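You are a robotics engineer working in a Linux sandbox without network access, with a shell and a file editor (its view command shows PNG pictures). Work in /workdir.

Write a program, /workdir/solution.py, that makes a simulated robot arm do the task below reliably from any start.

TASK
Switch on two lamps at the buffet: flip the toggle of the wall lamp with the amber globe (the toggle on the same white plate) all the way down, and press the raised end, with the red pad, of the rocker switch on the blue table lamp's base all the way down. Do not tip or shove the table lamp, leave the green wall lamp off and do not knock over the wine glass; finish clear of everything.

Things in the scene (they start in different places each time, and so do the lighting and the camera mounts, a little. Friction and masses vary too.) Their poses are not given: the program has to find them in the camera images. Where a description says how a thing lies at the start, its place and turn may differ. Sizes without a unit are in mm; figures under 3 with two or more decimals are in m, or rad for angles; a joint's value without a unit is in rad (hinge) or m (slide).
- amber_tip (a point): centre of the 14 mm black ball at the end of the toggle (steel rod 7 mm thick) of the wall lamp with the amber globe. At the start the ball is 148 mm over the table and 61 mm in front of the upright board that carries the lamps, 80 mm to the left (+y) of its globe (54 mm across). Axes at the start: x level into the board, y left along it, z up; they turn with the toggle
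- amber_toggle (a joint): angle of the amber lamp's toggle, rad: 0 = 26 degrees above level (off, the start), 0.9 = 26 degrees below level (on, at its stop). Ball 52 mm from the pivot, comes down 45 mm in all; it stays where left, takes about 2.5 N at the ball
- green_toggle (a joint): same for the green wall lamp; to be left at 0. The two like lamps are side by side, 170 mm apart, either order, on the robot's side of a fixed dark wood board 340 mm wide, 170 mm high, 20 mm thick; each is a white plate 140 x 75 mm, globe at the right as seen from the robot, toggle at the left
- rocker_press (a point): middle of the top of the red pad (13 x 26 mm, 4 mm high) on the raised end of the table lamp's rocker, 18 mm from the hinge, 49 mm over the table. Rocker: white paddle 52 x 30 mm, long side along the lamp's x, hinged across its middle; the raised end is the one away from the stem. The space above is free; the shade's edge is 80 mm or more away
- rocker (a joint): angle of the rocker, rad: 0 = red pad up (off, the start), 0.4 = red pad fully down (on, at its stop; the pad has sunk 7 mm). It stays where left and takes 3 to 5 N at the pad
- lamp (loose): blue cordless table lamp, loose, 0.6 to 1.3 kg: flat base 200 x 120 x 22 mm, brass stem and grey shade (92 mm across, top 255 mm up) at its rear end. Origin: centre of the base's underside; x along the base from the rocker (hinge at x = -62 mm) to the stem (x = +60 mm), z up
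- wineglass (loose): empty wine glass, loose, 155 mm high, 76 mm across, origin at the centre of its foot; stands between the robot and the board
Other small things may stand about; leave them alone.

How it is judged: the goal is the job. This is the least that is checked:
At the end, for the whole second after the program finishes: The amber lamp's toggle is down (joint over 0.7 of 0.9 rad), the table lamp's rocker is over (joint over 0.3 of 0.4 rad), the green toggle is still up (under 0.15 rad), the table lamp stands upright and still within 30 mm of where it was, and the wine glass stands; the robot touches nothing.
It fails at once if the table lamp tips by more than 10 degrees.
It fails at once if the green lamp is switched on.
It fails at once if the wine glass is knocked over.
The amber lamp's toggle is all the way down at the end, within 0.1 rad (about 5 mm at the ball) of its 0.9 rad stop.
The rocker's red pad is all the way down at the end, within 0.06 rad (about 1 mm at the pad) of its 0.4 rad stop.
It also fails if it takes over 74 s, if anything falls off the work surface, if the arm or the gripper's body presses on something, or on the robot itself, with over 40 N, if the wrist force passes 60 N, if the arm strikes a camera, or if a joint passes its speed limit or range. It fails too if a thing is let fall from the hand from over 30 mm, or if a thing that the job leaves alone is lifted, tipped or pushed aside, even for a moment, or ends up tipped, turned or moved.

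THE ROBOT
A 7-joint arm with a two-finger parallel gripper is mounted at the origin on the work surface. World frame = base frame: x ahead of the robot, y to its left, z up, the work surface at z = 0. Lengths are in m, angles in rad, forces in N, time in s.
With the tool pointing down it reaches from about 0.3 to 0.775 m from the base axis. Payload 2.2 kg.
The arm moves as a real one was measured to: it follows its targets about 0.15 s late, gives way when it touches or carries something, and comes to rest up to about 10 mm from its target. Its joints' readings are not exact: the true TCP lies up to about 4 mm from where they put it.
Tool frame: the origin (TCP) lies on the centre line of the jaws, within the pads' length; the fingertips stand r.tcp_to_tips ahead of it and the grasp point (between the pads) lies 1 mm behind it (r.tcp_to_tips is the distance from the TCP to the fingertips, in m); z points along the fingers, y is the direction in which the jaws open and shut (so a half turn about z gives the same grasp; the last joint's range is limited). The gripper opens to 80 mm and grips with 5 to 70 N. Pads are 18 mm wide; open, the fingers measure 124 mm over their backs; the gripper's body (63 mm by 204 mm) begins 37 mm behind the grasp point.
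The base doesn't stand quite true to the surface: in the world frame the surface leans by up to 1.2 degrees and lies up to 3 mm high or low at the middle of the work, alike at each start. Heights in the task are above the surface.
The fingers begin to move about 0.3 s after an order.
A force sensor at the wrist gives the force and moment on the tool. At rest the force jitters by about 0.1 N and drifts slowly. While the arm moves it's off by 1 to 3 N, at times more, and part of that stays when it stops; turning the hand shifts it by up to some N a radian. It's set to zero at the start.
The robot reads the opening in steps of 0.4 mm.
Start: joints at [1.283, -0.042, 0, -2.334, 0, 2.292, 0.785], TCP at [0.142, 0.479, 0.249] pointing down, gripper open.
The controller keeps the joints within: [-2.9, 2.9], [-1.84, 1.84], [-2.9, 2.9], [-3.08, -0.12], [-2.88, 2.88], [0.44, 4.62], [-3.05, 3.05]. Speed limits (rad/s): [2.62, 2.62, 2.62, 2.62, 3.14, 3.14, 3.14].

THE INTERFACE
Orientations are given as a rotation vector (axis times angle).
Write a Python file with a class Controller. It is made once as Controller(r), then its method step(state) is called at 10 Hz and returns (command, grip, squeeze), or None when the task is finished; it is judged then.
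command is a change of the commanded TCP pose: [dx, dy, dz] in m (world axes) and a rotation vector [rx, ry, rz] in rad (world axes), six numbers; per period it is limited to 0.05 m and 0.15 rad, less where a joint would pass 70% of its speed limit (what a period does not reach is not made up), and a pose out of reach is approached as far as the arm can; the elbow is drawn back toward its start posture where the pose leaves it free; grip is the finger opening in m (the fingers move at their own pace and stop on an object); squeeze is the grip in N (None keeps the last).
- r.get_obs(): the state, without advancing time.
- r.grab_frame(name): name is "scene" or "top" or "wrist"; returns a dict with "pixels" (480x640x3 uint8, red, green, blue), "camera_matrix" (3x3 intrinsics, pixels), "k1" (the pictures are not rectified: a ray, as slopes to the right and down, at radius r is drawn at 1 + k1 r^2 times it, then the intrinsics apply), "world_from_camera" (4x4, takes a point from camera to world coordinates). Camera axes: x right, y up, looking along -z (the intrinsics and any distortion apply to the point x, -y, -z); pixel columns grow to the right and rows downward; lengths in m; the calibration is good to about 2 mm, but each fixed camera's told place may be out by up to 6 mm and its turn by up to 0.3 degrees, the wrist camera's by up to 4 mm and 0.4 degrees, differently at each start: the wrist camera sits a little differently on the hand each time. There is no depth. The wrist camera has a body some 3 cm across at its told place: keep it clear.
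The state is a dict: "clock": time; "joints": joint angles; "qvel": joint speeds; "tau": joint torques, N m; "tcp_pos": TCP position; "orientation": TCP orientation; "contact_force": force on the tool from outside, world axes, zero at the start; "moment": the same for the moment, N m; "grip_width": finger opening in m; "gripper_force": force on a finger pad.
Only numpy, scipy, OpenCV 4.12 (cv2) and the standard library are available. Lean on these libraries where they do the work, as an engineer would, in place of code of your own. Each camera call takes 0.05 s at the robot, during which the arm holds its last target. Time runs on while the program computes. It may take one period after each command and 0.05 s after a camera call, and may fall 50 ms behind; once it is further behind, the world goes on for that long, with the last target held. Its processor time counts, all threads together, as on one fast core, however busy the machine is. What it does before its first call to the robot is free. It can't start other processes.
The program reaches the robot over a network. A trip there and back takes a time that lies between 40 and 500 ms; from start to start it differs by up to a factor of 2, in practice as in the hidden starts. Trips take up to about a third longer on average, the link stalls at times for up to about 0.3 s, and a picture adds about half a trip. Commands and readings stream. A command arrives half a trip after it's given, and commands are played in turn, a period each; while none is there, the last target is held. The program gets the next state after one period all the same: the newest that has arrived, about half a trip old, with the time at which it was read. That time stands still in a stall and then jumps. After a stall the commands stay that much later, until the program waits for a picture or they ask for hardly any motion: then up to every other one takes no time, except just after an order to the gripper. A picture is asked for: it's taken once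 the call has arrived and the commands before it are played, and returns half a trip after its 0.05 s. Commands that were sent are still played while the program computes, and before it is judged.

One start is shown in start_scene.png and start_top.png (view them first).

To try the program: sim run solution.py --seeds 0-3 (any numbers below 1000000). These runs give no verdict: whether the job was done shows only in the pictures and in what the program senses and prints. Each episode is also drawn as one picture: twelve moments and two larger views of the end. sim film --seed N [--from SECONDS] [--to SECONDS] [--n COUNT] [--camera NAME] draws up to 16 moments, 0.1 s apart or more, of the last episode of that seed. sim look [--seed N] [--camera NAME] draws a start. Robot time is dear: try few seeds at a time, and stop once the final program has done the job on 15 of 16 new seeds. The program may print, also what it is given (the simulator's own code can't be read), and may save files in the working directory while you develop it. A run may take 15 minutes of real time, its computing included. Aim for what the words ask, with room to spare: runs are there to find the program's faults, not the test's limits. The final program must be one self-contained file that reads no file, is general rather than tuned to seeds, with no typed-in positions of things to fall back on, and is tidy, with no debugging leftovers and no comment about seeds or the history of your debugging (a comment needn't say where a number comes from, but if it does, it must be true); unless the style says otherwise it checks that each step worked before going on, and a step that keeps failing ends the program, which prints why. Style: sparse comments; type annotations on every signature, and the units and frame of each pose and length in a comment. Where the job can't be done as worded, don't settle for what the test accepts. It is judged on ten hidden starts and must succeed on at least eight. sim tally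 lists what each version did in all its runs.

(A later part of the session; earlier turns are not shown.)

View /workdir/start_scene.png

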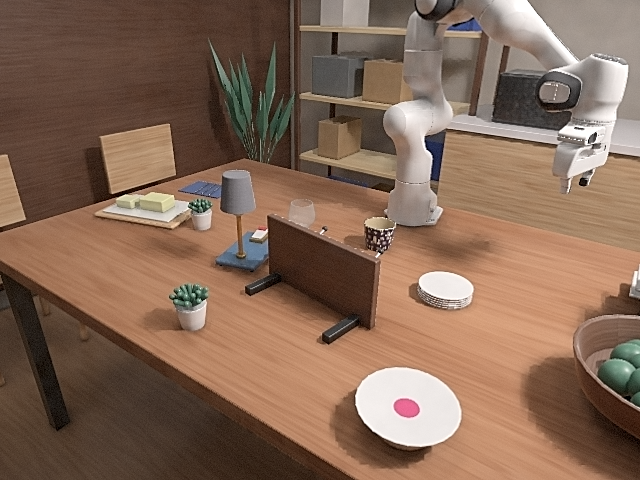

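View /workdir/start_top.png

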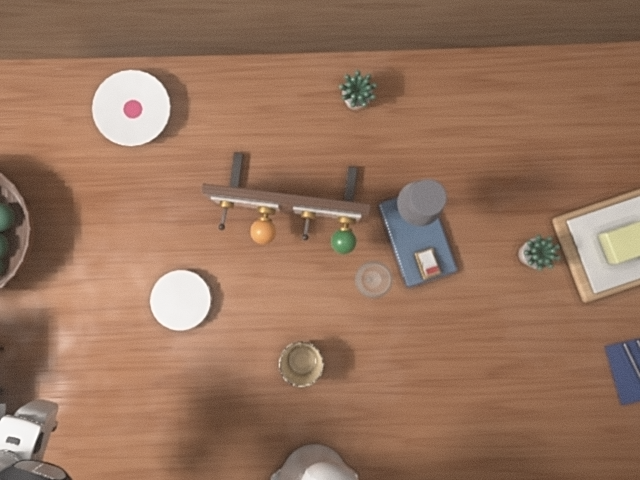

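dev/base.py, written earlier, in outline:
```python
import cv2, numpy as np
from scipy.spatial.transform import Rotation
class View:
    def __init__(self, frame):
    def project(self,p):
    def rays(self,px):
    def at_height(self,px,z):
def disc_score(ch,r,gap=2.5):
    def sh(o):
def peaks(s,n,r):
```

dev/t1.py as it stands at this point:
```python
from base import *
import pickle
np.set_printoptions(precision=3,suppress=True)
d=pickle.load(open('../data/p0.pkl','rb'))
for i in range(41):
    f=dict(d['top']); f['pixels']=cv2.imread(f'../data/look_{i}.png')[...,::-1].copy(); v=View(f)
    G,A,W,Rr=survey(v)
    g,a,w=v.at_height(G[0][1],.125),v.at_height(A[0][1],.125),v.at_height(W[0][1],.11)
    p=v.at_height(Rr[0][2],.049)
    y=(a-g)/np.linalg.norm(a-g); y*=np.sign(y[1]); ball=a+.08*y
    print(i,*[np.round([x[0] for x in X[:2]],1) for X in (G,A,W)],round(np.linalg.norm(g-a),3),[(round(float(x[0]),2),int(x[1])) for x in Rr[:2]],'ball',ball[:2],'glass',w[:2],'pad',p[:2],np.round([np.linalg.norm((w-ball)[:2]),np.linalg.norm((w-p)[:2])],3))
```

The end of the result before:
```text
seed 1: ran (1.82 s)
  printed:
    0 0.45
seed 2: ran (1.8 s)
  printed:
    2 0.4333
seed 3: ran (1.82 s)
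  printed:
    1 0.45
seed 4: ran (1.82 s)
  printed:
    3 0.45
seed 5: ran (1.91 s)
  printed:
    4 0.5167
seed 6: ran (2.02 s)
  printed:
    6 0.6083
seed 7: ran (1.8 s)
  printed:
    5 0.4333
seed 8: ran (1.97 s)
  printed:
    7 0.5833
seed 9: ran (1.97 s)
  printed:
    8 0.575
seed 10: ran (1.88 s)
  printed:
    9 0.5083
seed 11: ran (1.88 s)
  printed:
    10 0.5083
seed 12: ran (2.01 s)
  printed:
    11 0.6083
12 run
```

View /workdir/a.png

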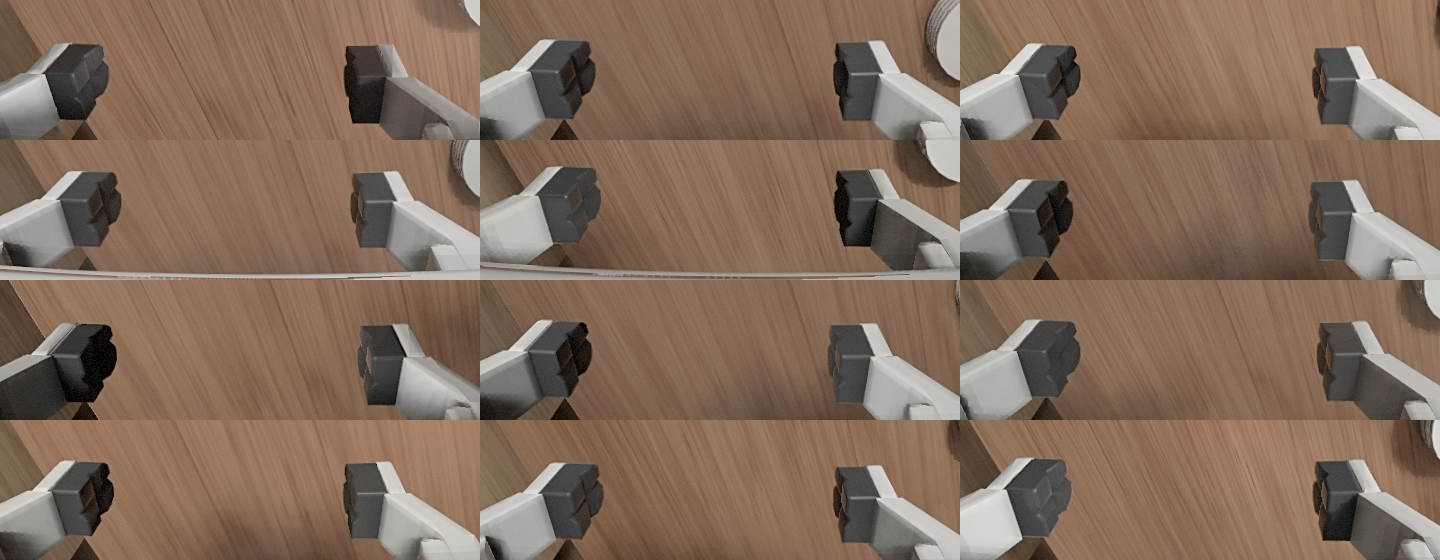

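```bash
cd /workdir/dev; cat > t3.py <<'E'
from base import *
import pickle
np.set_printoptions(precision=2,suppress=True)
D=[pickle.load(open(f'../data/s_{i}.pkl','rb')) for i in range(12)]
l,fr=pickle.load(open('../data/p1.pkl','rb')); D.append({'wrist':fr[1][1],'st':fr[1][2]})
out=[];ims=[]
for d in D:
    v=View(d['wrist']); st=d['st']; R=Rotation.from_rotvec(st['orientation']).as_matrix(); p=st['tcp_pos']
    sm=cv2.GaussianBlur(v.rgb.astype(np.float32),(0,0),0.8)
    wood=(sm[...,0]-sm[...,2])
    rays=[];pts=[];row=[]
    for sgn in (-1,1):
        P=p+R@[.009,sgn*(st['grip_width']/2+.0075),.008]; u,w=np.rint(v.project(P)).astype(int)
        roi=wood[w-30:w+40,u-55:u+55]
        m=(roi<0.5*np.median(roi[:8])).astype(np.uint8)
        m=cv2.morphologyEx(m,cv2.MORPH_OPEN,np.ones((3,3)))
        n,lab=cv2.connectedComponents(m); k=np.bincount(lab[m>0]).argmax(); m=lab==k
        top=np.argmax(m.sum(1)>20); cols=np.flatnonzero(m[top+3])
        px=np.array([u-55+(cols[0]+cols[-1])/2,w-30+np.median(m[:,cols[0]:cols[-1]].argmax(0))-.5])
        row+= [*(px-v.project(P)),cols[-1]-cols[0]]
        rays.append(v.rays(px));pts.append(P); ims.append(m.astype(np.uint8)*255)
    M=[np.eye(3)-np.outer(r,r) for r in rays]
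    eye=np.linalg.solve(sum(M),sum(m@q for m,q in zip(M,pts)))
    e=R.T@(eye-v.eye)*1e3; out.append(e)
    print(np.array(row),e,R.T@(v.eye-p)*1e3,v.K[0,0].round(1))
print(np.mean(out,0),np.std(out,0))
cv2.imwrite('../a.png',np.vstack([np.hstack(ims[0::2]),np.hstack(ims[1::2])]))
E
python3 t3.py
```

View /workdir/a.png

```text
[-9.71 11.26 51.   -6.44 11.63 48.  ] [2.6  2.48 2.61] [ 74.17  17.2  -83.67] 337.9
[-4.24  6.24 50.    3.05  7.61 49.  ] [ 0.41 -0.19  3.17] [ 74.17  17.19 -83.68] 337.9
[ 1.77 11.27 48.    1.54 12.64 46.  ] [ 3.68 -0.52  1.39] [ 74.16  17.19 -83.67] 337.9
[ 2.77 -1.74 46.    0.04 -2.38 45.  ] [ 0.02 -0.33 -1.18] [ 74.17  17.19 -83.67] 337.9
[ 2.27 -6.74 49.    3.54 -4.37 48.  ] [-1.96 -1.   -0.29] [ 74.17  17.19 -83.67] 337.9
[-7.23  6.26 48.   -1.47  6.62 48.  ] [0.58 1.11 2.7 ] [ 74.17  17.19 -83.67] 337.9
[-2.77 10.26 51.    8.02 10.61 49.  ] [ 0.71 -1.42  4.58] [ 74.17  17.18 -83.67] 337.9
[-7.29  7.27 50.   -2.99  9.63 47.  ] [1.47 1.48 2.53] [ 74.17  17.18 -83.68] 337.9
[ 1.26  7.27 49.    8.54  8.63 46.  ] [ 0.77 -1.97  3.2 ] [ 74.16  17.19 -83.67] 337.9
[-4.25  8.25 50.   -8.5   7.61 46.  ] [ 3.35  2.38 -0.29] [ 74.17  17.18 -83.66] 337.9
[ 5.26  9.26 47.    2.54 11.62 46.  ] [ 3.83 -1.12  0.38] [ 74.17  17.19 -83.67] 337.9
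[-7.75  5.26 51.    3.56  5.63 48.  ] [-0.91  0.07  4.22] [ 74.17  17.19 -83.69] 337.9
[ 0.76 13.26 48.    6.07 12.62 47.  ] [ 2.71 -1.42  3.2 ] [ 74.17  17.2  -83.68] 337.9
[ 1.33 -0.04  2.02] [1.73 1.41 1.77]
```

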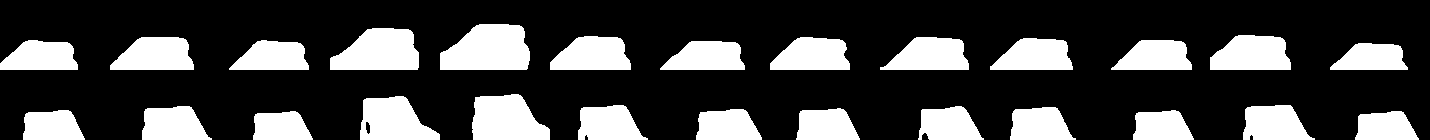

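```bash
cd /workdir; cat > solution.py <<'E'
"""Switch on the amber wall lamp and the table lamp by pressing down with the shut fingers.

The top camera gives the layout, two wrist views locate each switch, the wrist force
finds its stop, and two more views confirm that it stayed down.

Lengths are in m, angles in rad, forces in N, times in s. Points are in the world frame
unless marked otherwise. A pose is [x, y, z, yaw, lean]: the TCP in the world frame, the
heading of the tool's x axis (not wrapped), and the turn about tool y from straight down.
"""
from dataclasses import dataclass
from typing import Any, Callable, Generator, Optional

import cv2
import numpy as np
from scipy.spatial.transform import Rotation

Array = np.ndarray
Steps = Generator[None, None, Any]  # yields once per control period

PERIOD = 0.1
UP = np.array([0.0, 0.0, 1.0])

# Heights (_Z, _TOP) are in m above the table; the other lengths are sizes and distances in m.
BALL_Z, BALL_RADIUS, BALL_DROP = 0.148, 0.007, 0.0452
BALL_TO_BOARD, BALL_LEFT_OF_GLOBE, BALL_OUT_FROM_GLOBE = 0.061, 0.080, 0.004
GLOBE_Z, GLOBE_RADIUS, GLOBE_SPACING = 0.104, 0.027, 0.170
BOARD_TOP, BOARD_WIDTH, BOARD_THICKNESS = 0.170, 0.340, 0.020
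PAD_Z, PAD_DROP, PAD_TO_STEM, PAD_TO_BASE_END = 0.049, 0.007, 0.140, 0.020
BASE_TOP, BASE_LENGTH, BASE_WIDTH = 0.022, 0.200, 0.120
SHADE_TOP, SHADE_RADIUS = 0.255, 0.046
GLASS_TOP, GLASS_BOWL_Z, GLASS_RADIUS = 0.155, 0.115, 0.038
CLUTTER_TOP = 0.130  # assumed for any other thing on the table

TRAVEL_Z, LOOK_Z = 0.310, 0.238  # TCP heights, m, world frame
BASELINE = 0.080  # m between the two wrist views
HOVER = 0.018  # m from the fingertips down to a switch before pressing
AMPLE_ROOM, LEAST_ROOM = 0.030, 0.003  # m between the hand and other things
LAST_JOINT_LIMIT = 2.8
BUMP_FORCE = 12.0
ATTEMPTS = 3
LAST_PRESS_START = 58.0


class Failure(Exception):
    """A step that could not be completed."""


def heading(angle: float) -> Array:
    """Level unit vector, world frame."""
    return np.array([np.cos(angle), np.sin(angle), 0.0])


def attitude(pose: Array) -> Rotation:
    """Rotation from the tool frame to the world frame."""
    return Rotation.from_euler("ZXY", [pose[3], np.pi, pose[4]])


def grid(centre: Array, half_size: tuple[float, float, float], pitch: float) -> Array:
    """Points filling a box; m, world frame."""
    axes = [np.arange(-round(h / pitch), round(h / pitch) + 1) * pitch for h in half_size]
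    return centre + np.stack(np.meshgrid(*axes), axis=-1).reshape(-1, 3)


def ring(centre: Array, radius: float, z: float) -> Array:
    """Points on a level circle at height z; m, world frame."""
    a = np.linspace(0, 2 * np.pi, 48, endpoint=False)
    return np.c_[centre[0] + radius * np.cos(a), centre[1] + radius * np.sin(a), np.full(48, z)]


def intersect(origins: list[Array], directions: list[Array]) -> tuple[Array, float]:
    """Point nearest to all the rays (m, in their frame) and its worst miss (m)."""
    across = [np.eye(3) - np.outer(d, d) for d in directions]
    point = np.linalg.solve(sum(across), sum(m @ o for m, o in zip(across, origins)))
    return point, max(float(np.linalg.norm(m @ (point - o))) for m, o in zip(across, origins))


class View:
    """One picture and its camera model."""

    def __init__(self, frame: dict[str, Any]) -> None:
        pose = np.asarray(frame["world_from_camera"], float)
        self.eye = pose[:3, 3].copy()  # m, world frame
        self.axes = pose[:3, :3] * [1, -1, -1]  # right, down, ahead in the world frame
        self.matrix = np.asarray(frame["camera_matrix"], float)
        self.k1 = float(frame["k1"])
        self.rgb = cv2.GaussianBlur(frame["pixels"].astype(np.float32) / 255, (0, 0), 0.8)

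    def project(self, points: Array) -> Array:
        """Pixels of points (m, world frame)."""
        local = (points - self.eye) @ self.axes
        slopes = local[..., :2] / local[..., 2:]
        slopes *= 1 + self.k1 * (slopes**2).sum(axis=-1, keepdims=True)
        return slopes @ self.matrix[:2, :2].T + self.matrix[:2, 2]

    def rays(self, pixels: Array) -> Array:
        """Unit directions of pixels, world frame."""
        flat = np.reshape(pixels, (-1, 1, 2)).astype(float)
        slopes = cv2.undistortPoints(flat, self.matrix, np.array([self.k1, 0, 0, 0]))[:, 0]
        rays = np.c_[slopes, np.ones(len(slopes))] @ self.axes.T
        rays /= np.linalg.norm(rays, axis=1, keepdims=True)
        return rays.reshape(np.shape(pixels)[:-1] + (3,))

    def at_height(self, pixels: Array, z: float) -> Array:
        """Points (m, world frame) where the pixels' rays reach height z."""
        rays = self.rays(pixels)
        return self.eye + rays * (z - self.eye[2]) / rays[..., 2:]

    def sample(self, image: Array, pixels: Array) -> Array:
        """Interpolated image values at an (n, m, 2) array of pixels."""
        chunks = np.array_split(pixels.astype(np.float32), len(pixels) // 30000 + 1)
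        return np.vstack([cv2.remap(image, c, None, cv2.INTER_LINEAR,
                                    borderMode=cv2.BORDER_REPLICATE) for c in chunks])

    def outline_contrast(self, image: Array, centres: Array, radius: float, gap: float) -> Array:
        """How evenly `image` is higher `gap` inside a sphere's outline than `gap` outside it.

        One score per candidate centre; centres (world frame), radius and gap in m.
        """
        middle = centres.mean(axis=0)
        across = np.linalg.svd((middle - self.eye)[None])[2][1:]
        a = np.linspace(0, 2 * np.pi, 20, endpoint=False)
        outline = self.project(middle + radius * np.c_[np.cos(a), np.sin(a)] @ across)
        depths = (centres - self.eye) @ self.axes[:, 2]
        spokes = (outline - self.project(middle)) * (depths.mean() / depths)[:, None, None]
        pixels = self.project(centres)[:, None]
        step = (self.sample(image, pixels + spokes * (1 - gap / radius))
                - self.sample(image, pixels + spokes * (1 + gap / radius)))
        return step.mean(axis=1) - 0.7 * step.std(axis=1)


@dataclass
class Layout:
    """What the top camera shows; m, world frame."""

    ball: Array
    board_yaw: float  # heading into the board
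    pad: Array
    lamp_yaw: float  # heading from the rocker to the stem
    obstacles: Array  # points on top of whatever the hand must not touch


def find_globes(view: View, lab: Array) -> tuple[Array, Array]:
    """Centres of the amber and the green globe; m, world frame."""
    greenness, yellowness = -lab[..., 1], lab[..., 2].copy()
    everywhere = view.at_height(np.argwhere(lab[::2, ::2, 1] < -8)[:, ::-1] * 2, GLOBE_Z)
    score = view.outline_contrast(greenness, everywhere, GLOBE_RADIUS, 0.006)
    if score.max() < 11:
        raise Failure("the green globe is not in sight")
    near = grid(everywhere[score.argmax()], (0.005, 0.005, 0), 0.0005)
    green = near[view.outline_contrast(greenness, near, GLOBE_RADIUS, 0.003).argmax()]

    near = grid(green, (0.14, 0.18, 0), 0.001)
    near = near[abs(np.linalg.norm(near - green, axis=1) - GLOBE_SPACING) < 0.005]
    score = view.outline_contrast(yellowness, near, GLOBE_RADIUS, 0.005)
    if score.max() < 4:
        raise Failure("the amber globe is not in sight")
    return near[score.argmax()], green


def red_pad_pixels(lab: Array) -> list[Array]:
    """Centroids of the red patches."""
    red = (lab[..., 1] > 20) & (lab[..., 1] > 1.25 * lab[..., 2])
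    _, _, stats, centroids = cv2.connectedComponentsWithStats(red.astype(np.uint8))
    return [c for c, s in zip(centroids[1:], stats[1:]) if s[cv2.CC_STAT_AREA] >= 12]


def find_table_lamp(view: View, lab: Array) -> tuple[Array, float]:
    """The red pad (m, world frame) and the heading from it to the stem."""
    blue = cv2.morphologyEx((lab[..., 2] < -8).astype(np.uint8), cv2.MORPH_OPEN, np.ones((3, 3)))
    outlines, _ = cv2.findContours(blue, cv2.RETR_EXTERNAL, cv2.CHAIN_APPROX_NONE)
    for outline in sorted(outlines, key=cv2.contourArea, reverse=True):
        edge = view.at_height(outline[:, 0], BASE_TOP)[:, :2].astype(np.float32)
        centre, size, degrees = cv2.minAreaRect(edge)
        if abs(min(size) - BASE_WIDTH) > 0.025 or not 0.14 < max(size) < 0.27:
            continue
        yaw = np.radians(degrees) + (np.pi / 2 if size[1] > size[0] else 0.0)
        for pixel in red_pad_pixels(lab):
            pad = view.at_height(pixel, PAD_Z)
            inward = np.array(centre) - pad[:2]
            along = inward @ heading(yaw)[:2]
            if 0.04 < abs(along) < 0.12 and abs(inward @ heading(yaw + np.pi / 2)[:2]) < 0.02:
                return pad, float(yaw if along > 0 else yaw + np.pi)
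    raise Failure("the table lamp is not in sight")


def find_glass(view: View, saturation: Array, wood_hued: Array, board: Array) -> Array:
    """The wine glass (m, world frame): a paler disc through which the table shows."""
    centres = grid(np.array([board[0] / 2, board[1] / 2, GLASS_BOWL_Z]),
                   (board[0] / 2 + 0.05, abs(board[1]) / 2 + 0.35, 0), 0.004)
    see_through = cv2.blur(wood_hued.astype(np.float32), (25, 25))
    centres = centres[view.sample(see_through, view.project(centres)[:, None])[:, 0] > 0.6]
    paleness = -saturation
    score = view.outline_contrast(paleness, centres, GLASS_RADIUS - 0.002, 0.005)
    if score.max() < 0.03:
        raise Failure("the wine glass is not in sight")
    near = grid(centres[score.argmax()], (0.005, 0.005, 0), 0.001)
    return near[view.outline_contrast(paleness, near, GLASS_RADIUS - 0.002, 0.004).argmax()]


def find_clutter(view: View, not_wood: Array, pad: Array, lamp_yaw: float) -> Array:
    """Points (m, world frame) over whatever else stands round the table lamp."""
    along, left = heading(lamp_yaw), heading(lamp_yaw + np.pi / 2)
    base = np.array([pad + x * along + y * left + (z - PAD_Z) * UP
                     for x in (-PAD_TO_BASE_END, BASE_LENGTH - PAD_TO_BASE_END)
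                     for y in (-BASE_WIDTH / 2, BASE_WIDTH / 2) for z in (0, BASE_TOP)])
    shade = np.vstack([ring(pad + PAD_TO_STEM * along, SHADE_RADIUS, z)
                       for z in (BASE_TOP, SHADE_TOP)])
    lamp = np.zeros(not_wood.shape, np.uint8)
    for part in (base, shade):
        cv2.fillConvexPoly(lamp, cv2.convexHull(view.project(part).astype(np.int32)), 1)
    mask = not_wood & (cv2.dilate(lamp, np.ones((13, 13))) == 0)
    mask = cv2.morphologyEx(mask.astype(np.uint8), cv2.MORPH_OPEN, np.ones((3, 3)))
    points = view.at_height(np.argwhere(mask[::2, ::2])[:, ::-1] * 2, 0.7 * CLUTTER_TOP)
    points[:, 2] = CLUTTER_TOP
    return points[np.linalg.norm((points - pad)[:, :2], axis=1) < 0.18]


def read_layout(view: View) -> Layout:
    lab = cv2.cvtColor(view.rgb, cv2.COLOR_RGB2LAB)
    hue, saturation, _ = cv2.split(cv2.cvtColor(view.rgb, cv2.COLOR_RGB2HSV))
    wood_hued = abs(hue - np.median(hue)) < 12
    not_wood = ~wood_hued | (saturation < 0.5 * np.median(saturation))

    amber, green = find_globes(view, lab)
    left = (amber - green) / np.linalg.norm(amber - green) * np.sign(amber[1] - green[1])
    inward = np.cross(left, UP)
    ball = (amber + BALL_LEFT_OF_GLOBE * left - BALL_OUT_FROM_GLOBE * inward
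            + (BALL_Z - GLOBE_Z) * UP)
    board = ((amber + green) / 2 + BALL_LEFT_OF_GLOBE / 2 * left
             + (BALL_TO_BOARD - BALL_OUT_FROM_GLOBE) * inward + (BOARD_TOP - GLOBE_Z) * UP)
    pad, lamp_yaw = find_table_lamp(view, lab)
    glass = find_glass(view, saturation, wood_hued, board)

    obstacles = np.vstack([
        *(board + x * inward + np.outer(np.linspace(-0.5, 0.5, 69), BOARD_WIDTH * left)
          for x in (0, BOARD_THICKNESS)),
        *(ring(globe, GLOBE_RADIUS / 2, GLOBE_Z + GLOBE_RADIUS) for globe in (amber, green)),
        ring(glass, GLASS_RADIUS, GLASS_TOP),
        ring(pad + PAD_TO_STEM * heading(lamp_yaw), SHADE_RADIUS, SHADE_TOP),
        find_clutter(view, not_wood, pad, lamp_yaw),
    ])
    return Layout(ball, float(np.arctan2(inward[1], inward[0])), pad, lamp_yaw, obstacles)


def camera_from_fingers(view: View, tcp: Array, tool: Rotation, opening: float) -> Array:
    """The wrist camera's place (m, tool frame), from where it sees the open fingertips.

    `tcp` is in m in the world frame, `opening` in m.
    """
    warmth = view.rgb[..., 0] - view.rgb[..., 2]
    edges, rays = [], []
    for side in (-1, 1):
        # Middle of the fingertip's edge on the camera's side; m, tool frame.
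        edge = np.array([0.008, side * (opening / 2 + 0.0077), 0.0065])
        u, v = np.rint(view.project(tcp + tool.apply(edge))).astype(int) - [55, 30]
        window = warmth[v:v + 70, u:u + 110]
        grey = (window < 0.5 * np.median(window[:8])).astype(np.uint8)
        count, labels = cv2.connectedComponents(
            cv2.morphologyEx(grey, cv2.MORPH_OPEN, np.ones((3, 3))))
        if count < 2:
            raise Failure("the fingertips are not in sight")
        finger = labels == np.bincount(labels[labels > 0]).argmax()
        columns = np.flatnonzero(finger[min(np.argmax(finger.sum(axis=1) > 20) + 3, 69)])
        if not 38 < len(columns) < 60:
            raise Failure("the fingertips are not in sight")
        row = np.median(finger[:, columns].argmax(axis=0)) - 0.5
        edges.append(edge)
        rays.append(tool.inv().apply(view.rays(np.array([u + columns.mean(), v + row]))))
    return intersect(edges, rays)[0]


def locate_ball(views: list[View], guess: Array) -> Array:
    """Centre of the ball, which is at or below `guess`; both in m, world frame."""
    darkness = [-np.log(np.maximum(v.rgb[..., 0] - 0.6 * v.rgb[..., 2], 0) + 0.04) for v in views]
    centres = grid(guess - BALL_DROP / 2 * UP, (0.022, 0.022, 0.036), 0.002)
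    for gap in (0.002, 0.001):
        score = np.mean([v.outline_contrast(d, centres, BALL_RADIUS, gap)
                         for v, d in zip(views, darkness)], axis=0)
        if score.max() < 0.08:
            raise Failure("the toggle's ball is not in sight")
        ball = centres[score.argmax()]
        centres = grid(ball, (0.002, 0.002, 0.005), 0.00025)
    return ball


def locate_pad(views: list[View], guess: Array) -> Array:
    """Middle of the red pad, which is near `guess`; both in m, world frame."""
    rays = []
    for view in views:
        expected = view.project(guess)
        pixels = [p for p in red_pad_pixels(cv2.cvtColor(view.rgb, cv2.COLOR_RGB2LAB))
                  if np.linalg.norm(p - expected) < 45]
        if not pixels:
            raise Failure("the red pad is not in sight")
        rays.append(view.rays(pixels[np.linalg.norm(pixels - expected, axis=1).argmin()]))
    pad, miss = intersect([view.eye for view in views], rays)
    if miss > 0.002 or abs(pad[2] - guess[2]) > 0.02:
        raise Failure("the two views of the red pad disagree")
    return pad


def room(pose: Array, camera: Array, obstacles: Array) -> float:
    """Least gap (m) to the obstacles (m, world frame) as the hand comes down to `pose`.

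    `camera` is the wrist camera's place in m in the tool frame.
    """
    local = attitude(pose).inv().apply(obstacles - pose[:3])
    # Rounded boxes reaching up the arm: centre, half size, rounding, front end; m, tool frame.
    parts = [((0, 0), (0.011, 0.022), 0, 0.008),
             ((0, 0), (0.0315, 0.102), 0, -0.038),
             ((0, 0), (0, 0), 0.055, -0.100),
             ((camera[0] / 2, camera[1]), (abs(camera[0]) / 2, 0), 0.022, camera[2] + 0.022)]
    gaps = []
    for centre, half_size, rounding, front in parts:
        beside = np.linalg.norm(np.maximum(abs(local[:, :2] - centre) - half_size, 0), axis=1)
        gaps.append(np.hypot(np.maximum(beside - rounding, 0), np.maximum(local[:, 2] - front, 0)))
    return float(np.min(gaps))


@dataclass
class Switch:
    """One thing to press down; lengths in m, points and offsets in the world frame."""

    name: str
    locate: Callable[[list[View], Array], Array]
    guess: Array  # the point that `locate` finds, as the top camera has it
    aim: Array  # from that point to where the fingertips touch
    view_shift: Array  # from that point to the TCP between the two wrist views
    drop: float  # full travel
    drop_tolerance: float  # of the travel as seen by the wrist camera
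    force: float  # to reach against the stop
    attitudes: list[tuple[float, float]]  # (yaw, lean) of the hand, preferred ones first


def switches(layout: Layout) -> list[Switch]:
    inward, to_stem = heading(layout.board_yaw), heading(layout.lamp_yaw)
    turns = sorted(np.radians(np.arange(-175, 185, 5)), key=abs)
    return [
        Switch("amber toggle", locate_ball, layout.ball, BALL_RADIUS * UP - 0.002 * inward,
               0.045 * inward, BALL_DROP, 0.004, 9.0,
               [(layout.board_yaw + np.pi, lean) for lean in np.radians([0, 4, 8])]),
        Switch("rocker", locate_pad, layout.pad, -0.001 * to_stem,
               np.zeros(3), PAD_DROP, 0.003, 14.0,
               [(layout.lamp_yaw + np.pi + turn, 0.0) for turn in turns]),
    ]


class Controller:
    def __init__(self, r: Any) -> None:
        self.robot = r
        self.state = r.get_obs()
        self.fresh = True
        tool = Rotation.from_rotvec(self.state["orientation"])
        ahead = tool.apply([1, 0, 0])
        self.pose = np.r_[self.state["tcp_pos"], np.arctan2(ahead[1], ahead[0]), 0.0]
        self.sent = self.pose.copy()
        self.trim = np.zeros(5)  # added to the pose to cancel the arm's level tracking error
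        # With the tool down, last joint = this + bearing of the TCP - yaw.
        self.last_joint_offset = (self.state["joints"][6] + self.pose[3]
                                  - np.arctan2(self.pose[1], self.pose[0]))
        self.camera = np.zeros(3)  # the wrist camera's place; m, tool frame
        self.camera_error = np.zeros(3)  # true minus told place; m, wrist camera's axes
        self.grip = 0.08  # finger opening, m
        self.job = self.run()

    def step(self, state: dict[str, Any]) -> Optional[tuple[Array, float, float]]:
        self.fresh = state["clock"] > self.state["clock"]
        self.state = state
        try:
            next(self.job)
        except StopIteration:
            return None
        target = self.pose + self.trim
        turn = (attitude(target) * attitude(self.sent).inv()).as_rotvec()
        command = np.r_[target[:3] - self.sent[:3], turn]
        self.sent = target
        return command, self.grip, 20.0

    def run(self) -> Steps:
        try:
            yield from self.retry(self.calibrate_camera)
            self.grip = 0.0
            layout = yield from self.retry(self.survey)
            plans = [(s, self.choose_pose(s, layout.obstacles)) for s in switches(layout)]
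            for switch, pose in plans:
                yield from self.switch_on(switch, pose)
            print("Both lamps are on.")
        except Failure as failure:
            print(f"Stopped: {failure}.")
        yield from self.rise(TRAVEL_Z)
        yield from self.settle()

    def retry(self, look: Callable[[], Any]) -> Steps:
        for _ in range(ATTEMPTS - 1):
            try:
                return look()
            except Failure:
                yield
        return look()

    def calibrate_camera(self) -> None:
        view = View(self.robot.grab_frame("wrist"))
        tcp, tool = self.state["tcp_pos"], Rotation.from_rotvec(self.state["orientation"])
        self.camera = camera_from_fingers(view, tcp, tool, self.state["grip_width"])
        self.camera_error = (tcp + tool.apply(self.camera) - view.eye) @ view.axes
        if np.linalg.norm(self.camera_error) > 0.009:
            raise Failure("the fingertips are not where the wrist camera should see them")

    def survey(self) -> Layout:
        return read_layout(View(self.robot.grab_frame("top")))

    def choose_pose(self, switch: Switch, obstacles: Array) -> Array:
        """The pose at the bottom of the press that leaves the most room round the hand."""
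        tcp = switch.guess + switch.aim + (self.robot.tcp_to_tips - switch.drop) * UP
        neutral = self.last_joint_offset + np.arctan2(tcp[1], tcp[0])  # yaw at mid-range
        poses = [np.r_[tcp, neutral + (yaw - neutral + np.pi) % (2 * np.pi) - np.pi, lean]
                 for yaw, lean in switch.attitudes]
        poses = [p for p in poses if abs(p[3] - neutral) < LAST_JOINT_LIMIT] or poses
        gaps = np.array([room(p, self.camera, obstacles) for p in poses])
        best = int(np.argmax(gaps >= min(gaps.max(), AMPLE_ROOM) - 0.002))
        if gaps[best] < LEAST_ROOM:
            raise Failure(f"there is no room for the hand at the {switch.name}")
        print(f"{switch.name}: {1000 * gaps[best]:.0f} mm of room round the hand")
        return poses[best]

    def switch_on(self, switch: Switch, pose: Array) -> Steps:
        """Press the switch, with the yaw and lean of `pose`, until it is seen to be down."""
        yield from self.rise(TRAVEL_Z)
        side = heading(pose[3] + np.pi / 2) * BASELINE / 2
        lookouts = [np.r_[(switch.guess + switch.view_shift + s)[:2], LOOK_Z, pose[3], 0.0]
                    for s in (side, -side)]
        yield from self.move(np.r_[lookouts[0][:2], TRAVEL_Z, lookouts[0][3:]], 0.35)
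        start = point = yield from self.measure(switch, lookouts)
        for _ in range(ATTEMPTS):
            if self.state["clock"] > LAST_PRESS_START:
                raise Failure(f"no time is left to press the {switch.name}")
            touch = point + switch.aim + self.robot.tcp_to_tips * UP
            bottom = touch[2] + start[2] - point[2] - switch.drop
            yield from self.move(np.r_[touch[:2], LOOK_Z, pose[3:]], 0.2)
            at_stop = yield from self.press(touch[2], bottom, switch.force)
            yield from self.rise(LOOK_Z)
            point = yield from self.measure(switch, lookouts)
            drop = start[2] - point[2]
            print(f"{switch.name}: stop {'felt' if at_stop else 'not felt'}, seen "
                  f"{1000 * drop:.1f} of {1000 * switch.drop:.1f} mm down and "
                  f"{1000 * np.linalg.norm((point - start)[:2]):.1f} mm aside")
            if at_stop and drop > switch.drop - switch.drop_tolerance:
                return
        raise Failure(f"the {switch.name} did not go all the way down")

    def measure(self, switch: Switch, lookouts: list[Array]) -> Steps:
        """Returns the switch's point (m, world frame) as seen from the lookout poses."""
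        for attempt in range(ATTEMPTS):
            views = []
            for lookout in lookouts:
                yield from self.move(lookout + np.r_[attempt * 0.015 * heading(lookout[3]), 0, 0],
                                     0.2)
                yield from self.settle()
                view = View(self.robot.grab_frame("wrist"))
                view.eye += view.axes @ self.camera_error
                views.append(view)
            try:
                return switch.locate(views, switch.guess)
            except Failure:
                if attempt == ATTEMPTS - 1:
                    raise

    def press(self, top: float, bottom: float, force: float) -> Steps:
        """Push straight down; returns whether `force` was reached at about the height `bottom`.

        `top` and `bottom` are TCP heights (m, world frame) at first touch and at the stop.
        """
        yield from self.settle(centre=True)
        rest = np.array(self.state["contact_force"])
        for _ in self.move(np.r_[self.pose[:2], top + HOVER, self.pose[3:]], 0.12):
            if np.linalg.norm(self.state["contact_force"] - rest) > BUMP_FORCE:
                raise Failure("the hand met something on the way down")
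            self.centre()
            yield
        yield from self.settle(centre=True)

        rest = np.array(self.state["contact_force"])
        held = 0
        deadline = self.state["clock"] + 10.0
        while held < 3:
            push = self.state["contact_force"][2] - rest[2]
            height = self.state["tcp_pos"][2]
            if height < bottom - 0.010 or self.state["clock"] > deadline:
                return False
            if self.fresh:
                held = held + 1 if push > force else 0
                speed = 0.022 if self.pose[2] > bottom else 0.008  # m/s
                self.pose[2] -= PERIOD * speed * np.clip(2 * (1.2 - push / force), -1, 1)
                if push < 4.0:
                    self.centre()
            yield
        return bool(height < bottom + 0.006)

    def centre(self) -> None:
        """Work off a little of the level tracking error."""
        if self.fresh:
            error = self.pose[:2] - self.state["tcp_pos"][:2]
            self.trim[:2] = np.clip(self.trim[:2] + 0.12 * error, -0.012, 0.012)

    def move(self, goal: Array, speed: float) -> Steps:
        """Ease along a straight line to the pose `goal` at no more than `speed` (m/s)."""
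        start, way = self.pose.copy(), goal - self.pose
        duration = 1.5 * max(np.linalg.norm(way[:3]) / speed, np.linalg.norm(way[3:]) / 1.2)
        for u in np.linspace(0, 1, int(np.ceil(duration / PERIOD)) + 1)[1:]:
            self.pose = start + way * u * u * (3 - 2 * u)
            yield

    def rise(self, z: float) -> Steps:
        """Go straight up to the TCP height z (m, world frame)."""
        yield from self.move(np.r_[self.pose[:2], z, self.pose[3:]], 0.15)

    def settle(self, centre: bool = False) -> Steps:
        """Wait until the arm rests near its pose; with `centre`, also line it up in x and y."""
        for count in range(35):
            error = self.pose[:3] - self.state["tcp_pos"]
            near = np.linalg.norm(error) < 0.015
            still = np.abs(self.state["qvel"]).max() < 0.025
            lined_up = not centre or np.linalg.norm(error[:2]) < 0.0012 or count > 15
            if count >= 3 and self.fresh and near and still and lined_up:
                return
            if centre and near and count >= 3:
                self.centre()
            yield
        if not near:
            print("The arm has not reached its pose.")
E
cat > dev/t4.py <<'E'
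import sys,pickle,glob,time; sys.path.insert(0,'..')
import solution as S, numpy as np, cv2
from scipy.spatial.transform import Rotation
np.set_printoptions(precision=3,suppress=True)
d=pickle.load(open('../data/p0.pkl','rb'))
st=pickle.load(open('../data/s_0.pkl','rb'))['st']
class R:
    tcp_to_tips=.008
    def get_obs(s): return st
oc=S.View.outline_contrast; sc=[]
def oc2(s,*a):
    r=oc(s,*a); sc.append(r.max()); return r
S.View.outline_contrast=oc2
fg=S.find_glass
def fg2(*a):
    global G; G=fg(*a); return G
S.find_glass=fg2
S.print=lambda *a:None
ims=[]
for i in range(int(sys.argv[1]),int(sys.argv[2])):
    f=dict(d['top']); f['pixels']=cv2.imread(f'../data/look_{i}.png')[...,::-1].copy(); v=S.View(f); sc.clear()
    im=f['pixels'][...,::-1].copy()
    try:
        t=time.process_time(); L=S.read_layout(v); c=S.Controller(R()); c.camera=np.array([.074,.017,-.084]); o=[]
        for p in v.project(L.obstacles): cv2.circle(im,tuple(p.astype(int).tolist()),0,(0,255,255))
        for s,y in zip(S.switches(L),(L.board_yaw,L.lamp_yaw)):
            p=c.choose_pose(s,L.obstacles); o+=[S.room(p,c.camera,L.obstacles)*1e3,np.degrees(p[3]-y)%360,np.degrees(p[4])]
            P=p[:3]+S.attitude(p).apply([[.0315,.102,-.04],[.0315,-.102,-.04],[-.0315,-.102,-.04],[-.0315,.102,-.04],[.074,.017,-.07]])
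            px=v.project(P).astype(np.int32); cv2.polylines(im,[px[:4]],True,(255,0,0)); cv2.circle(im,tuple(px[4].tolist()),8,(255,0,0))
            cv2.circle(im,tuple(v.project(s.guess).astype(int).tolist()),1,(0,0,255),-1)
        print(i,np.array(sc)[[0,2,3]],np.round(o),np.round([np.linalg.norm((G-L.ball)[:2]),np.linalg.norm((G-L.pad)[:2]),L.board_yaw,L.lamp_yaw%(2*np.pi)],3),round(time.process_time()-t,2))
    except S.Failure as e: print(i,'FAIL',e,sc)
    cv2.putText(im,str(i),(70,390),0,.7,(255,255,255),2); ims.append(im[90:400,60:580])
while len(ims)%20: ims.append(ims[0]*0)
for k in range(len(ims)//20): cv2.imwrite(f'../m{k}.png',np.vstack([np.hstack(ims[20*k+4*j:20*k+4*j+4]) for j in range(5)]))
E
cd dev; python3 t4.py 0 40
```

View /workdir/m0.png

```text
0 [23.975  8.866  0.148] [ 25. 180.   0.  31. 220.   0.] [ 0.324  0.133 -0.133  0.303] 0.26
1 [21.401 10.675  0.142] [ 25. 180.   0.  40. 180.   0.] [0.323 0.26  0.32  6.199] 0.14
2 [24.15   6.915  0.127] [ 17. 180.   8.  40. 180.   0.] [ 0.156  0.303 -0.179  6.26 ] 0.12
3 [27.27  10.255  0.131] [ 25. 180.   0.  40. 180.   0.] [0.216 0.308 0.054 6.131] 0.11
4 [26.433  8.653  0.125] [ 25. 180.   0.  40. 200.   0.] [0.162 0.281 0.03  0.315] 0.12
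5 [21.89  13.251  0.133] [ 25. 180.   0.  32. 215.   0.] [ 0.345  0.125 -0.107  0.338] 0.11
6 [23.444  7.021  0.203] [ 25. 180.   0.  29. 205.   0.] [0.319 0.394 0.258 0.167] 0.12
7 [21.331  9.778  0.154] [ 25. 180.   0.  40. 170.   0.] [0.211 0.222 0.006 0.021] 0.11
8 [25.911 10.081  0.124] [ 25. 180.   0.  32. 145.   0.] [ 0.119  0.444 -0.03   6.148] 0.12
9 [24.624 14.577  0.135] [ 25. 180.   0.  40. 160.   0.] [0.165 0.401 0.276 6.158] 0.12
10 [22.291  8.376  0.156] [ 22. 180.   8.  40. 200.   0.] [ 0.095  0.383 -0.133  0.121] 0.12
11 [26.405  7.382  0.105] [ 25. 180.   0.  40. 180.   0.] [ 0.122  0.463 -0.418  5.934] 0.1
12 [21.406  9.472  0.221] [ 23. 180.   0.  40. 170.   0.] [0.163 0.323 0.229 0.124] 0.12
13 [22.531  9.757  0.122] [ 25. 180.   0.  28. 140.   0.] [ 0.24   0.504 -0.156  0.286] 0.12
14 [24.27  14.108  0.126] [ 25. 180.   0.  28. 160.   0.] [0.258 0.39  0.407 0.013] 0.13
15 [21.203 13.275  0.116] [ 25. 180.   0.  40. 180.   0.] [ 0.237  0.188 -0.054  5.594] 0.11
16 [25.035 11.107  0.119] [ 25. 180.   0.  40. 165.   0.] [ 0.113  0.368 -0.276  0.073] 0.11
17 [25.412 12.334  0.163] [ 15. 180.   8.  40. 160.   0.] [ 0.086  0.335 -0.297  0.236] 0.11
18 [22.922 11.221  0.163] [ 25. 180.   0.  40. 195.   0.] [ 0.321  0.247 -0.018  0.465] 0.12
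19 [18.427  7.057  0.125] [ 25. 180.   0.  40. 170.   0.] [0.177 0.29  0.036 0.221] 0.11
20 [26.107 10.817  0.131] [ 25. 180.   0.  40. 180.   0.] [0.136 0.301 0.012 5.793] 0.1
21 [20.849  7.988  0.109] [ 25. 180.   0.  40. 200.   0.] [0.4   0.243 0.135 0.376] 0.12
22 [30.942  9.974  0.188] [ 25. 180.   0.  40. 170.   0.] [ 0.204  0.295 -0.012  0.131] 0.12
23 [28.149 12.031  0.15 ] [ 25. 180.   0.  40. 180.   0.] [ 0.194  0.386 -0.139  5.773] 0.12
24 [22.9    8.517  0.131] [ 25. 180.   0.  40. 200.   0.] [0.272 0.226 0.067 0.116] 0.12
25 [21.226 11.945  0.133] [ 23. 180.   0.  40. 180.   0.] [0.156 0.393 0.061 5.622] 0.11
26 [22.875  9.568  0.099] [ 25. 180.   0.  40. 180.   0.] [ 0.194  0.273 -0.079  5.982] 0.13
27 [22.036  8.282  0.166] [ 25. 180.   0.  32. 180.   0.] [0.214 0.244 0.151 6.198] 0.12
28 [25.955  7.294  0.133] [ 25. 180.   0.  40. 175.   0.] [0.32  0.352 0.115 0.147] 0.12
29 [24.756  8.064  0.109] [ 25. 180.   0.  31. 220.   0.] [0.168 0.45  0.024 0.059] 0.13
30 [22.351 12.008  0.086] [ 25. 180.   0.  40. 180.   0.] [0.173 0.375 0.102 5.984] 0.12
31 [28.232 11.366  0.156] [ 25. 180.   0.  29. 140.   0.] [ 0.158  0.376 -0.139  6.258] 0.12
32 [27.591  9.735  0.124] [ 25. 180.   0.  40. 165.   0.] [ 0.195  0.185 -0.018  0.231] 0.1
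33 [30.359  9.543  0.129] [ 25. 180.   0.  40. 175.   0.] [0.359 0.294 0.094 6.179] 0.13
34 [21.617  5.666  0.114] [ 25. 180.   0.  40. 180.   0.] [0.347 0.284 0.054 6.265] 0.12
35 [20.143 11.649  0.102] [ 25. 180.   0.  16. 175.   0.] [0.321 0.111 0.303 5.703] 0.1
36 [20.196 12.535  0.176] [ 25. 180.   0.  40. 180.   0.] [0.247 0.214 0.309 5.969] 0.11
37 [29.676  8.429  0.181] [ 25. 180.   0.  40. 160.   0.] [0.352 0.193 0.189 0.314] 0.11
38 [18.876  9.487  0.229] [ 21. 180.   8.  40. 180.   0.] [0.088 0.234 0.219 0.061] 0.1
39 [25.278 10.044  0.12 ] [ 18. 180.   8.  40. 180.   0.] [0.096 0.38  0.232 6.184] 0.11
```

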